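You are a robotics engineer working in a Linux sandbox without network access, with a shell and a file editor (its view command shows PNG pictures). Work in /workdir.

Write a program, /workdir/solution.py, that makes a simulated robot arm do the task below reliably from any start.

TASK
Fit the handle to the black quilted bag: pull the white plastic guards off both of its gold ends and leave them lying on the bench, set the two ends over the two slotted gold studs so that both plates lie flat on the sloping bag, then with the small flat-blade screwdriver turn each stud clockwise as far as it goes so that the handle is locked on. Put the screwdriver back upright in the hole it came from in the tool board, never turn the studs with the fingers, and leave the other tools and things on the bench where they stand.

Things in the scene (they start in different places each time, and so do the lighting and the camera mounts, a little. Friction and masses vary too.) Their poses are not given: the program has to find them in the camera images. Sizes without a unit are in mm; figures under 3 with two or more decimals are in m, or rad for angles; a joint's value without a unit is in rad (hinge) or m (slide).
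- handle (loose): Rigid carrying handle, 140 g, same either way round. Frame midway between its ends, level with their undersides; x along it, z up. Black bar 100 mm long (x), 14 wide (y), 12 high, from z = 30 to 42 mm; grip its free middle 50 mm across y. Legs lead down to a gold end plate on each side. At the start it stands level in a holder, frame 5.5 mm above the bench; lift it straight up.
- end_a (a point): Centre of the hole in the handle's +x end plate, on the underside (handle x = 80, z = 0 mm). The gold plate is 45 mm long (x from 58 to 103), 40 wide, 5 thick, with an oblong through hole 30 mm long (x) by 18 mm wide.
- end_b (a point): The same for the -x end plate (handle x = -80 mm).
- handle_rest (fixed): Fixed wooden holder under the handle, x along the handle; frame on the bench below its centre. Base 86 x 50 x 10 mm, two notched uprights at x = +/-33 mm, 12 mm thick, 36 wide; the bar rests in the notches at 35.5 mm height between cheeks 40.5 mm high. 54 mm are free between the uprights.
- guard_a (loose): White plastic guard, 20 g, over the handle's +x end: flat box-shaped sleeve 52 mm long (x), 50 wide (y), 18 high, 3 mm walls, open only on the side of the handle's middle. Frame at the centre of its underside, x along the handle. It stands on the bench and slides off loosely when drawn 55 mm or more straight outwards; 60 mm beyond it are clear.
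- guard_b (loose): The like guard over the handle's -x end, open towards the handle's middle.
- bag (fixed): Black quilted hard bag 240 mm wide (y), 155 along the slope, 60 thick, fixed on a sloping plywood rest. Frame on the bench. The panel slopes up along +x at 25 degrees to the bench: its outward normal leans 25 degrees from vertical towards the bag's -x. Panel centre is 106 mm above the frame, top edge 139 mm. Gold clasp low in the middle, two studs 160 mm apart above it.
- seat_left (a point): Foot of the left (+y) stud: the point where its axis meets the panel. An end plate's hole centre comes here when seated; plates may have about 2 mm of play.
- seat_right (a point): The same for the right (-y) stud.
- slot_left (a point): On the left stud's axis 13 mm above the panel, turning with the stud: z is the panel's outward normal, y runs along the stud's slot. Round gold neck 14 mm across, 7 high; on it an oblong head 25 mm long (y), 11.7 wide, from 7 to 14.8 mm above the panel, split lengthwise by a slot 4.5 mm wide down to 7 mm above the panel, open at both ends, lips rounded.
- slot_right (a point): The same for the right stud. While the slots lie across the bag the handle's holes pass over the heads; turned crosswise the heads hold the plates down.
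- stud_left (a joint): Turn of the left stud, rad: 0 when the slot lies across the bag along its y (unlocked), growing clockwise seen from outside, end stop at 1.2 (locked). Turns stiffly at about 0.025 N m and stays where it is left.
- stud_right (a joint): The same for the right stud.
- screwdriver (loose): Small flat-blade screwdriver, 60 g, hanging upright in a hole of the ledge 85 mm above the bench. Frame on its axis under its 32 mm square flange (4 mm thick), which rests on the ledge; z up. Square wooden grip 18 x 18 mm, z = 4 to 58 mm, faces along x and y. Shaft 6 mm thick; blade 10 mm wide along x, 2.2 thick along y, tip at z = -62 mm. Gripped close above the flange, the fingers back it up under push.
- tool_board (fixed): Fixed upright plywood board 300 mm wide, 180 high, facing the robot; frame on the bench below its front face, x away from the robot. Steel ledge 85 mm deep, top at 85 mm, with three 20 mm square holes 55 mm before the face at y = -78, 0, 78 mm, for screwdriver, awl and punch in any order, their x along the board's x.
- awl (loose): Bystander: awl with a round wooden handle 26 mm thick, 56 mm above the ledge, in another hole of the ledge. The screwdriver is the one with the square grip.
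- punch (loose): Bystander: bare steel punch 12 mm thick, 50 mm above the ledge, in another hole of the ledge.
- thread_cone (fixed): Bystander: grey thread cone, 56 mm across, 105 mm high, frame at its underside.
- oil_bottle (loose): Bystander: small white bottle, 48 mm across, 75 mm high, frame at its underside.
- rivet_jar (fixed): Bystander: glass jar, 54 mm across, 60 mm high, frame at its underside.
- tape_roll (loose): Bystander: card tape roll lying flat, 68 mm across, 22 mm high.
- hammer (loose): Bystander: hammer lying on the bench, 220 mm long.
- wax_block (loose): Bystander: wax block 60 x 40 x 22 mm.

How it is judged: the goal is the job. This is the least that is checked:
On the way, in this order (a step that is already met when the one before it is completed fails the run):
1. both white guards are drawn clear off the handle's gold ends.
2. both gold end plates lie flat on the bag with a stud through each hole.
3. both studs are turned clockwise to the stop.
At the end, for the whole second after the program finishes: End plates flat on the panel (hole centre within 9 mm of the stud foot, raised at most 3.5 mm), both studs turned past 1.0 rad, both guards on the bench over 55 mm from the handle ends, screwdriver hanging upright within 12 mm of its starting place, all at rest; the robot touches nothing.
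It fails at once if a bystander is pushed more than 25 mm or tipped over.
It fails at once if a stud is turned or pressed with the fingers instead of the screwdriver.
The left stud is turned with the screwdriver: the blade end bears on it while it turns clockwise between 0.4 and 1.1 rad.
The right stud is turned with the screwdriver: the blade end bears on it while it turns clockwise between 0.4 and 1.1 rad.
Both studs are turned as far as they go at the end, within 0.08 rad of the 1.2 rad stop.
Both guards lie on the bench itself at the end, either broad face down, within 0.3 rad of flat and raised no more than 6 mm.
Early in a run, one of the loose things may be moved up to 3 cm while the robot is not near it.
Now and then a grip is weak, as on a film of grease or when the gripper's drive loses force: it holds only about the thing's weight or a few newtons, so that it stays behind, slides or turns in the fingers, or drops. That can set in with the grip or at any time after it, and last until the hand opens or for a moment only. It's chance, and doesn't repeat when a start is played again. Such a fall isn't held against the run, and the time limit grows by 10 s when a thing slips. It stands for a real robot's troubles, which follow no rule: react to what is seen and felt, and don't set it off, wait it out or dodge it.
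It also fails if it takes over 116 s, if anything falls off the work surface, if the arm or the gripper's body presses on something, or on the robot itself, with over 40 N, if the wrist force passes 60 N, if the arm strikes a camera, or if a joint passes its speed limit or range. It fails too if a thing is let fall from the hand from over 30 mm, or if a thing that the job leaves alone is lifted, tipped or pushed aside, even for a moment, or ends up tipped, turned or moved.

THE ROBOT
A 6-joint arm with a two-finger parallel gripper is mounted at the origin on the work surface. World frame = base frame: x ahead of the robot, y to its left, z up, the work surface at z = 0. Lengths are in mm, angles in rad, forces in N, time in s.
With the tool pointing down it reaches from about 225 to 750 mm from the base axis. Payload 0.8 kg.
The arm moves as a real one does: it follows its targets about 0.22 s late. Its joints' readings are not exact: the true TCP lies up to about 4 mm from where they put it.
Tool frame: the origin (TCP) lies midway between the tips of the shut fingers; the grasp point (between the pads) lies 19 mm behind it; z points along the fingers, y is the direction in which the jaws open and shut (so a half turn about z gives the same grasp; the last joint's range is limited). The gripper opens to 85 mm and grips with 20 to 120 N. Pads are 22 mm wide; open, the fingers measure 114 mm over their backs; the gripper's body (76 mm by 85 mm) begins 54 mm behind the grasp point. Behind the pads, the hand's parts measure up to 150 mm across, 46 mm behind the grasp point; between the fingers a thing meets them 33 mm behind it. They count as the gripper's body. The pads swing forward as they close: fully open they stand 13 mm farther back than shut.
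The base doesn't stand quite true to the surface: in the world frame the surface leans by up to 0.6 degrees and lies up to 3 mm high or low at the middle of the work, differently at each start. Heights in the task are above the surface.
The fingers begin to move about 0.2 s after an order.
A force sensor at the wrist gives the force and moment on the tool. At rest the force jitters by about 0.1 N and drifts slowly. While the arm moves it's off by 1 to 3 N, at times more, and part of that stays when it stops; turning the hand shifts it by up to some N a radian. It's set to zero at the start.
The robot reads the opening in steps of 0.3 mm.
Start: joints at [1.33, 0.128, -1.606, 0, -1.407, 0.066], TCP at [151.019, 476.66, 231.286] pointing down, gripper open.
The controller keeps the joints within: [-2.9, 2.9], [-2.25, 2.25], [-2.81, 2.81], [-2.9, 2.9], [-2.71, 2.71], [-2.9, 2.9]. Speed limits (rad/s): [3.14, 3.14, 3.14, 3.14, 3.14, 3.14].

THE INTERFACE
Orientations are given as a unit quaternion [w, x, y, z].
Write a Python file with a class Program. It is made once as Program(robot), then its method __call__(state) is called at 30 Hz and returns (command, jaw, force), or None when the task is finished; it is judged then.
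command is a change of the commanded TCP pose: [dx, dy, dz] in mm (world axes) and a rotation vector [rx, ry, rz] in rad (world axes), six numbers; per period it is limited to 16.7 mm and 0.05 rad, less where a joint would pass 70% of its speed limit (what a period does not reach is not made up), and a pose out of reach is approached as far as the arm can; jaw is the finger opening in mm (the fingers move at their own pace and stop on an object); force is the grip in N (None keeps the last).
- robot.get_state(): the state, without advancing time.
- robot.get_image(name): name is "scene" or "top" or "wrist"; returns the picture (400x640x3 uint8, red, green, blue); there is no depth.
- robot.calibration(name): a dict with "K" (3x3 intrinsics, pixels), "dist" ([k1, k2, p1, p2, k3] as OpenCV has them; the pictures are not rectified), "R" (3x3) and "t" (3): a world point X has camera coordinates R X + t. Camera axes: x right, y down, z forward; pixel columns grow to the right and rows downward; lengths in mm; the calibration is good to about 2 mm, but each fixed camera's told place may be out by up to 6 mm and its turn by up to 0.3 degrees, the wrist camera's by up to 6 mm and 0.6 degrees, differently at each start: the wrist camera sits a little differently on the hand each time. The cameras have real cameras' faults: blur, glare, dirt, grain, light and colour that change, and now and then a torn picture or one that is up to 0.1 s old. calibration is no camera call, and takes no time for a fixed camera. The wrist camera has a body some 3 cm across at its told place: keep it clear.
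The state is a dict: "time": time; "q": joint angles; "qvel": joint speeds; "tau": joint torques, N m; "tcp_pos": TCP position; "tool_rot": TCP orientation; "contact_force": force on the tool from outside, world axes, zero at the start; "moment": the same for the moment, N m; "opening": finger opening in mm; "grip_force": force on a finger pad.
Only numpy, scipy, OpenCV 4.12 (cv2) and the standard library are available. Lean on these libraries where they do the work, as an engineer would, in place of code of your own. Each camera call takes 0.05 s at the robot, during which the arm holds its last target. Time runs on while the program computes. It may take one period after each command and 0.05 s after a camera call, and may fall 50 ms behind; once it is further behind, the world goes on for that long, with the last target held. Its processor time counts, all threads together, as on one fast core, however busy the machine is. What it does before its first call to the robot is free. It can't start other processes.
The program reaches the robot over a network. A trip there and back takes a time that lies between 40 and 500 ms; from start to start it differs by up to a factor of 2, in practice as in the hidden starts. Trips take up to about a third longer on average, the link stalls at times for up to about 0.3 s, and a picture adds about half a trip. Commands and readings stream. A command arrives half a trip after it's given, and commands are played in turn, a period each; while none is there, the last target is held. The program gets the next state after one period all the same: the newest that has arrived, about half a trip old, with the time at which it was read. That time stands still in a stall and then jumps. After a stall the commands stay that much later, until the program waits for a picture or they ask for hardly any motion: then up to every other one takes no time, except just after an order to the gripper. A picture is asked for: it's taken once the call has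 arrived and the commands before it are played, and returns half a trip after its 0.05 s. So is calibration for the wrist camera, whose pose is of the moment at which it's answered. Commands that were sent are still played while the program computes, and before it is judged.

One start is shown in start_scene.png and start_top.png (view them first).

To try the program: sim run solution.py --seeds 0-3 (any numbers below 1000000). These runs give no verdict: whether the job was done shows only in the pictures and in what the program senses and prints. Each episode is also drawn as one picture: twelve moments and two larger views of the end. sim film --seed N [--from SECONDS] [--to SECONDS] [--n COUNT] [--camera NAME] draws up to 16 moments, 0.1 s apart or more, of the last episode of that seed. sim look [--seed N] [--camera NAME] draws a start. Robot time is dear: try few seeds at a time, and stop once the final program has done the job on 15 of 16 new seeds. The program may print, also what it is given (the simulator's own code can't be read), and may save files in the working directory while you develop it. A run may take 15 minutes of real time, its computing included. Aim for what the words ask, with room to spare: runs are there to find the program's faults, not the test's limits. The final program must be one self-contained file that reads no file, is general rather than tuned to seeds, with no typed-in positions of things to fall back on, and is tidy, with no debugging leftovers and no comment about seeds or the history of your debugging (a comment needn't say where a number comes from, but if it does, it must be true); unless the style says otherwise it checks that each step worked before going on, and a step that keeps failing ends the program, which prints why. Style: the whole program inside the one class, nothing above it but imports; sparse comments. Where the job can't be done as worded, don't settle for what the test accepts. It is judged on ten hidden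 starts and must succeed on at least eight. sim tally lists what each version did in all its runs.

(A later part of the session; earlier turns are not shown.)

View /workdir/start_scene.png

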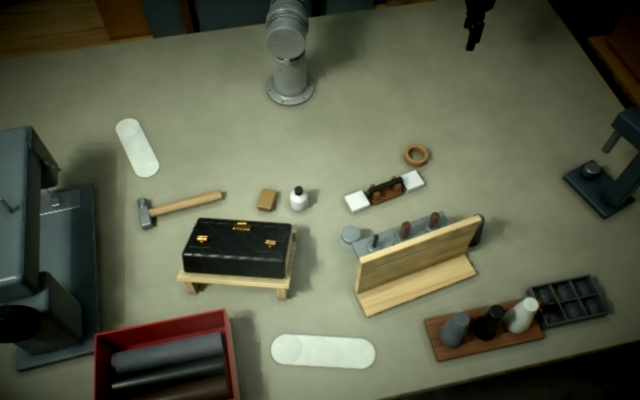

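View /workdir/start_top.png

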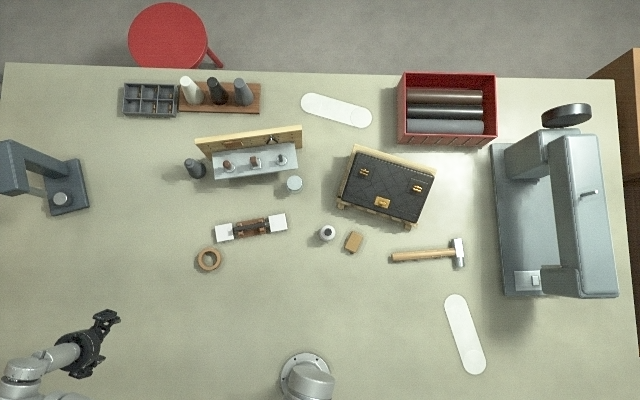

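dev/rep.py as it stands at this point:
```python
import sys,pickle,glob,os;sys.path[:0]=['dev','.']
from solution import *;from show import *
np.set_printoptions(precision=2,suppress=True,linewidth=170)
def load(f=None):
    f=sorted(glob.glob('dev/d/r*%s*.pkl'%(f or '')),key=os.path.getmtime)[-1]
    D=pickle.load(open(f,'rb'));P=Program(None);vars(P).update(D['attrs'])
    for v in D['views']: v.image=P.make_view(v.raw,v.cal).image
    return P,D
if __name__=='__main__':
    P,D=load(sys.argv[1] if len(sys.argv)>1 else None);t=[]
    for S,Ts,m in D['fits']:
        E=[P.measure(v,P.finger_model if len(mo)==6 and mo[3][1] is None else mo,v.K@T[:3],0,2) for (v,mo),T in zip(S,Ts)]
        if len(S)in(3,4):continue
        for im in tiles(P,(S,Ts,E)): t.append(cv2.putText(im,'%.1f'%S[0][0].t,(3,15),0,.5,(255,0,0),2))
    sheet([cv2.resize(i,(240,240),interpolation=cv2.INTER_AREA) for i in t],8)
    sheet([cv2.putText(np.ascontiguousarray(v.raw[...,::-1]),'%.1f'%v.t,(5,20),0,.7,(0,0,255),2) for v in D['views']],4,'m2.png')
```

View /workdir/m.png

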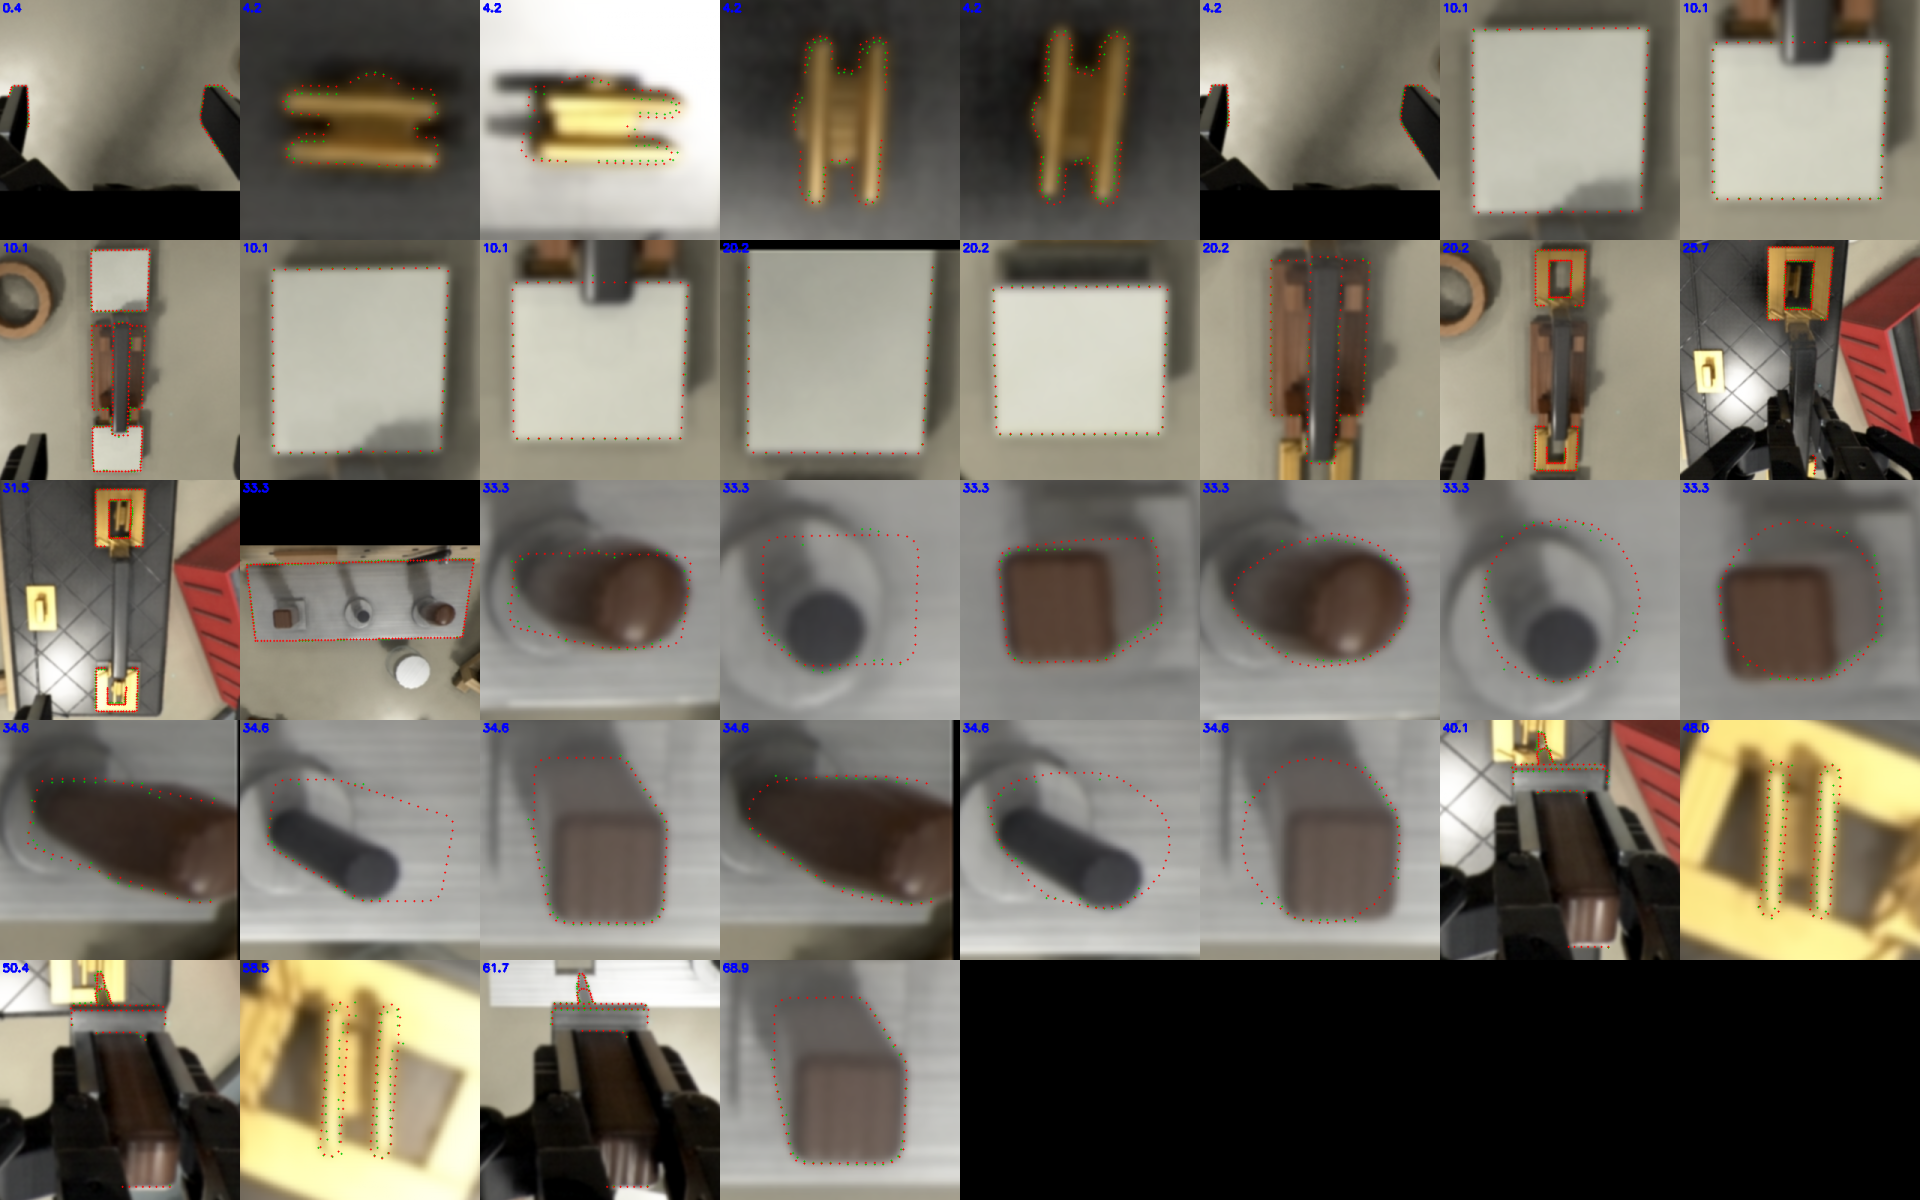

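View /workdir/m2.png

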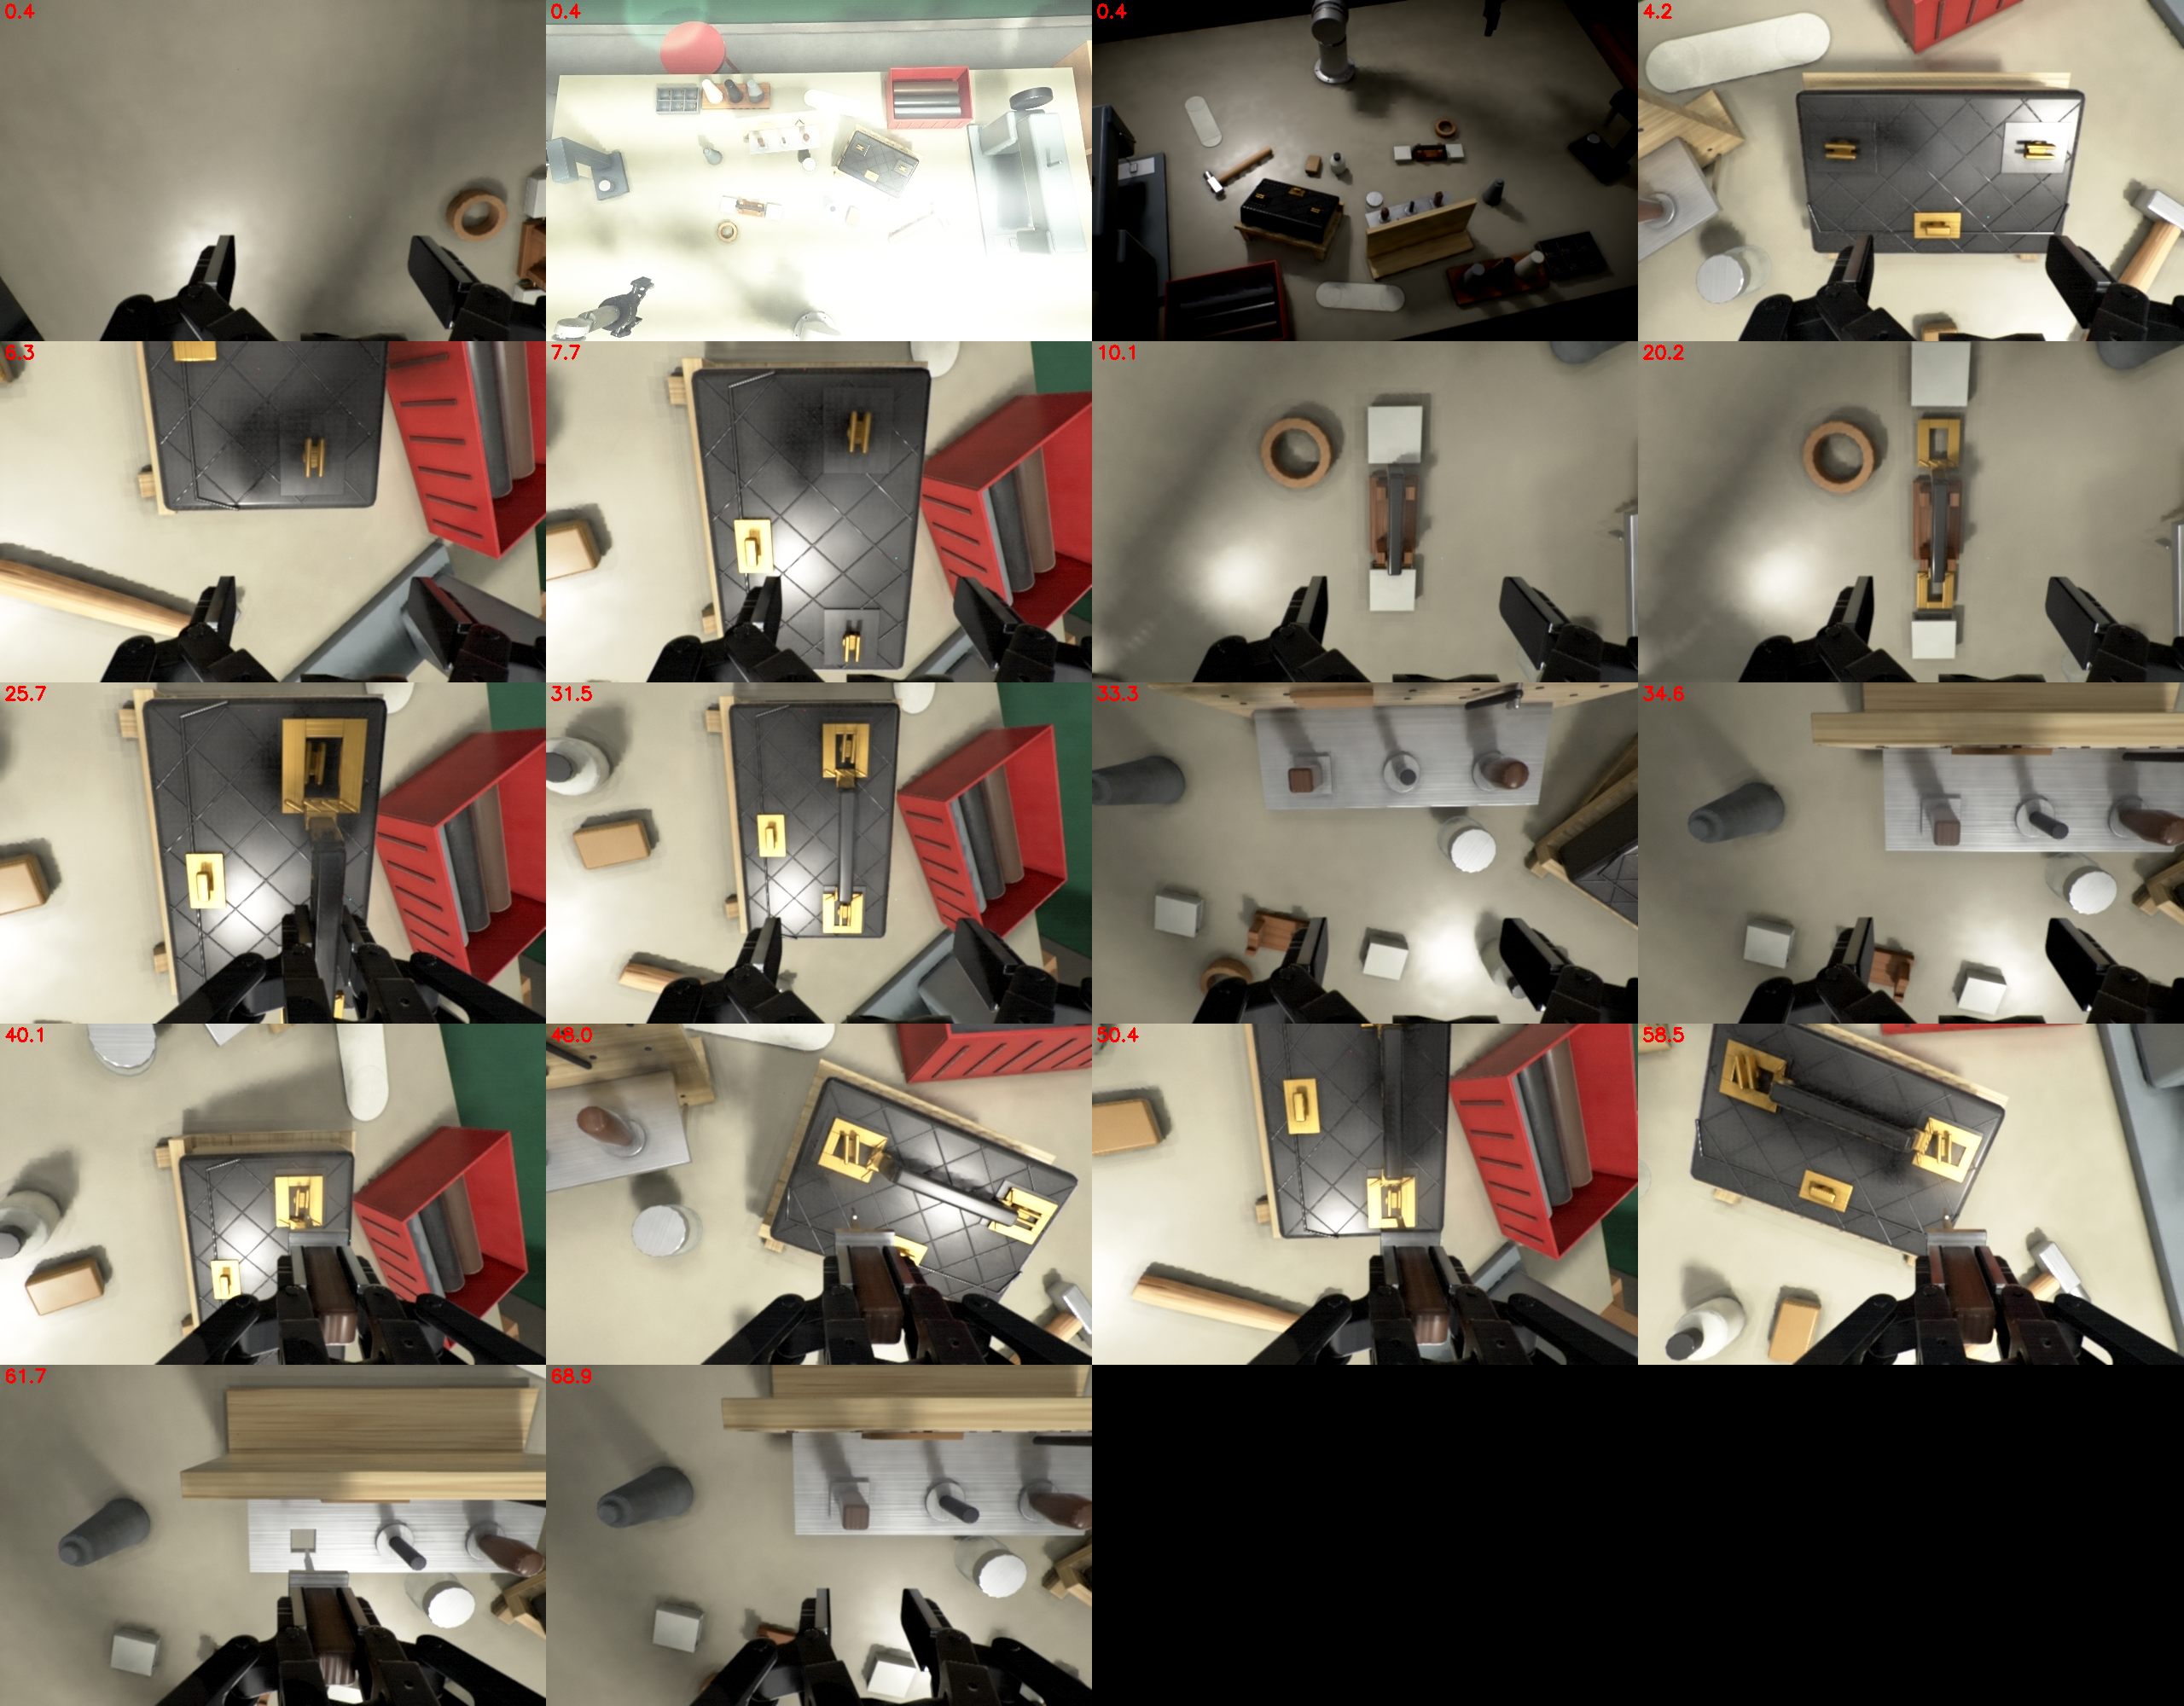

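```bash
cd /workdir; cat > dev/t5.py <<'E'
from rep import *
u=np.array([1,1,1,57.3,57.3,57.3])
def ba(P,first,views,bag,variant,free=False,show=False):
    told=P.told
    tw,_=P.refine([(first,P.finger_model)],lambda x:[np.linalg.inv(P.twist(x)@told)],[4,4,4,.004,.004,.004],slack=27)
    P.mount=P.twist(tw)@told
    clasp=[(P.slab(0,0,28,44,0),P.BRASS)]
    bright=[(p,(0.6,0.5,-0.2)) for p,_ in P.lips_model]
    M=dict(s=P.stud_model,l=P.lips_model,b=bright)
    S=[]
    for v in views:
        for i in (0,1):
            uv=P.project(v.K@(P.extrinsic(v)@P.stud(bag,i,0))[:3],np.array([[0,0,13.]]))[0]
            if 25<uv[1]<(375 if v.opening>80 else 250): S+=[(v,M[k],i) for k in variant if k in M]
        if 'c' in variant:S.append((v,clasp,2))
    def place(x):
        m=P.twist(x[:6])@told;B=bag@P.twist(x[6:12]);st=[P.stud(B,0,x[12]),P.stud(B,1,x[13]),B@P.frame(CX+x[14],0,CZ+x[15])]
        return [P.extrinsic(v,m)@st[i] for v,_,i in S]+[np.linalg.inv(m)]
    SS=[s[:2] for s in S]+[(first,P.finger_model)]
    x,q=P.refine(SS,place,[4,4,4,.005,.005,.005,10,10,5,.006,.006,.05,.06,.06]+[3 if free else .1]*2,slack=0 if 1 else 6,start=np.r_[tw,np.zeros(10)],reaches=(5,4,3,2,2))
    print('%4s'%variant,x[:6]*u,x[6:12]*u,x[12:14]*57.3,x[14:] if free else '',q.mean().round(2))
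    if show:
        Ts=place(x);return tiles(P,(SS,Ts,[P.measure(v,m,v.K@T[:3],0,2) for (v,m),T in zip(SS,Ts)]),240)
    return []
CX,CZ=-73,2
if __name__=='__main__':
  t=[]
  P,D=load('9217342793');b0=P.bag
  sh,log=pickle.load(open('dev/d/p1.pkl','rb'));V=[]
  for x in sh[2:]:
    P.state=x['st']
    if x['tag'][0]=='g':V.append(P.make_view(x['im'],x['c'],P.tool(),x['st']['opening']))
  for var in ('s','l','b','sc','lc','bc','sbc'): ba(P,D['views'][0],V,b0,var,True)
  for f in ('9217342793','9217996116'):
    P,D=load(f);print(f)
    for var in ('s','l','b','sc','lc','bc','sbc'): t+=ba(P,D['views'][0],D['views'][3:6],P.bag@P.frame(z=2*(f[-1]=='6')),var,show=var=='bc')
  sheet(t,8)
  v=D['views'][14];print([ (v.t,P.see_turn(v,s)) for s in(0,1) for v in D['views'][13:16:2]])
E
python3 dev/t5.py
```

View /workdir/m.png

```text
   s [ 2.91 -1.83  2.84 -0.41  0.18  0.31] [-0.39 -0.42  2.06  0.34  0.17 -0.18] [0.47 4.03] [0. 0.] 0.86
   l [ 2.88 -1.78  2.86 -0.41  0.15  0.24] [-0.23 -0.36  1.27  0.2   0.04 -0.13] [0.56 4.14] [0. 0.] 0.93
   b [ 2.88 -1.77  2.85 -0.42  0.15  0.23] [-0.22 -0.41  1.13  0.14  0.04 -0.15] [0.61 4.04] [0. 0.] 0.87
  sc [ 2.89 -1.82  3.01 -0.42  0.29  0.23] [-0.3  -0.4   1.43  0.54 -0.24 -0.18] [0.39 3.79] [ 0.54 -1.48] 0.76
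  lc [ 2.93 -1.8   2.97 -0.4   0.29  0.19] [-0.06 -0.36  0.59  0.28 -0.39 -0.1 ] [0.52 4.1 ] [ 0.31 -0.55] 0.81
  bc [ 2.92 -1.78  2.94 -0.4   0.29  0.19] [-0.05 -0.4   0.56  0.25 -0.38 -0.12] [0.6  3.97] [ 0.33 -0.45] 0.77
 sbc [ 2.86 -1.79  2.99 -0.42  0.25  0.25] [-0.3  -0.41  1.13  0.43  0.09 -0.17] [0.52 4.05] [ 0.5  -1.35] 0.79
9217342793
   s [ 3.23 -1.86  2.48 -0.03  0.44  0.51] [-0.15 -0.1   0.7  -0.19  0.1  -0.01] [0.93 3.84]  0.88
   l [ 3.09 -1.82  2.65 -0.14  0.34  0.4 ] [ 0.01 -0.04  0.47 -0.12  0.01  0.01] [1.07 3.99]  0.93
   b [ 3.06 -1.81  2.68 -0.19  0.31  0.36] [ 0.04 -0.11  0.46 -0.15  0.01  0.  ] [0.77 4.08]  0.9
  sc [ 3.43 -1.91  2.23 -0.01  0.34  0.54] [ 0.03 -0.09 -0.02 -0.23 -1.15 -0.01] [0.7 3.8]  0.76
  lc [ 3.31 -1.85  2.37 -0.02  0.34  0.52] [ 0.13 -0.11 -0.51 -0.25 -0.92 -0.02] [1.12 4.05]  0.81
  bc [ 3.26 -1.85  2.43 -0.05  0.34  0.49] [ 0.14 -0.21 -0.67 -0.28 -0.83 -0.03] [0.89 4.12]  0.79
 sbc [ 3.34 -1.87  2.35 -0.07  0.37  0.52] [ 0.17 -0.19 -0.26 -0.34 -0.93 -0.02] [1.17 4.2 ]  0.79
9217996116
   s [ 5.   -1.89 -0.63  0.48  0.72  0.12] [ 0.06  0.09 -2.91 -0.02 -0.12  0.08] [2.4  1.18]  0.61
   l [ 4.54 -1.71 -0.25 -0.15  0.12 -0.1 ] [ 0.22 -0.5   0.3   0.46 -0.02  0.43] [ 3.55 -3.01]  0.72
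   b [ 4.91 -1.74 -0.6   0.13  0.58  0.1 ] [ 0.22  0.41 -0.98 -0.15 -0.   -0.  ] [2.47 1.21]  0.75
  sc [ 4.72 -1.82 -0.54  0.39  0.13  0.2 ] [-0.23 -0.3   0.03  0.18  0.04  0.06] [2.39 0.88]  0.6
  lc [ 4.61 -1.76 -0.36  0.12  0.16  0.05] [ 0.07 -0.39  0.29  0.34  0.13  0.26] [ 2.7 -3.3]  0.67
  bc [ 4.79 -1.8  -0.6   0.32  0.12  0.18] [-0.18 -0.48  0.65 -0.05 -0.16 -0.05] [2.23 2.04]  0.68
 sbc [ 4.77 -1.91 -0.54  0.48  0.19  0.2 ] [-0.35 -0.12 -0.38 -0.03  0.05  0.03] [2.72 1.13]  0.64
   stud angle 0.9608549722549005
   stud angle 1.1755048391550078
   stud angle -0.04326522668899312
   stud angle 1.1675457824834097
[(48.0083, np.float64(0.9608549722549005)), (58.4667, np.float64(1.1755048391550078)), (48.0083, np.float64(-0.04326522668899312)), (58.4667, np.float64(1.1675457824834097))]
```

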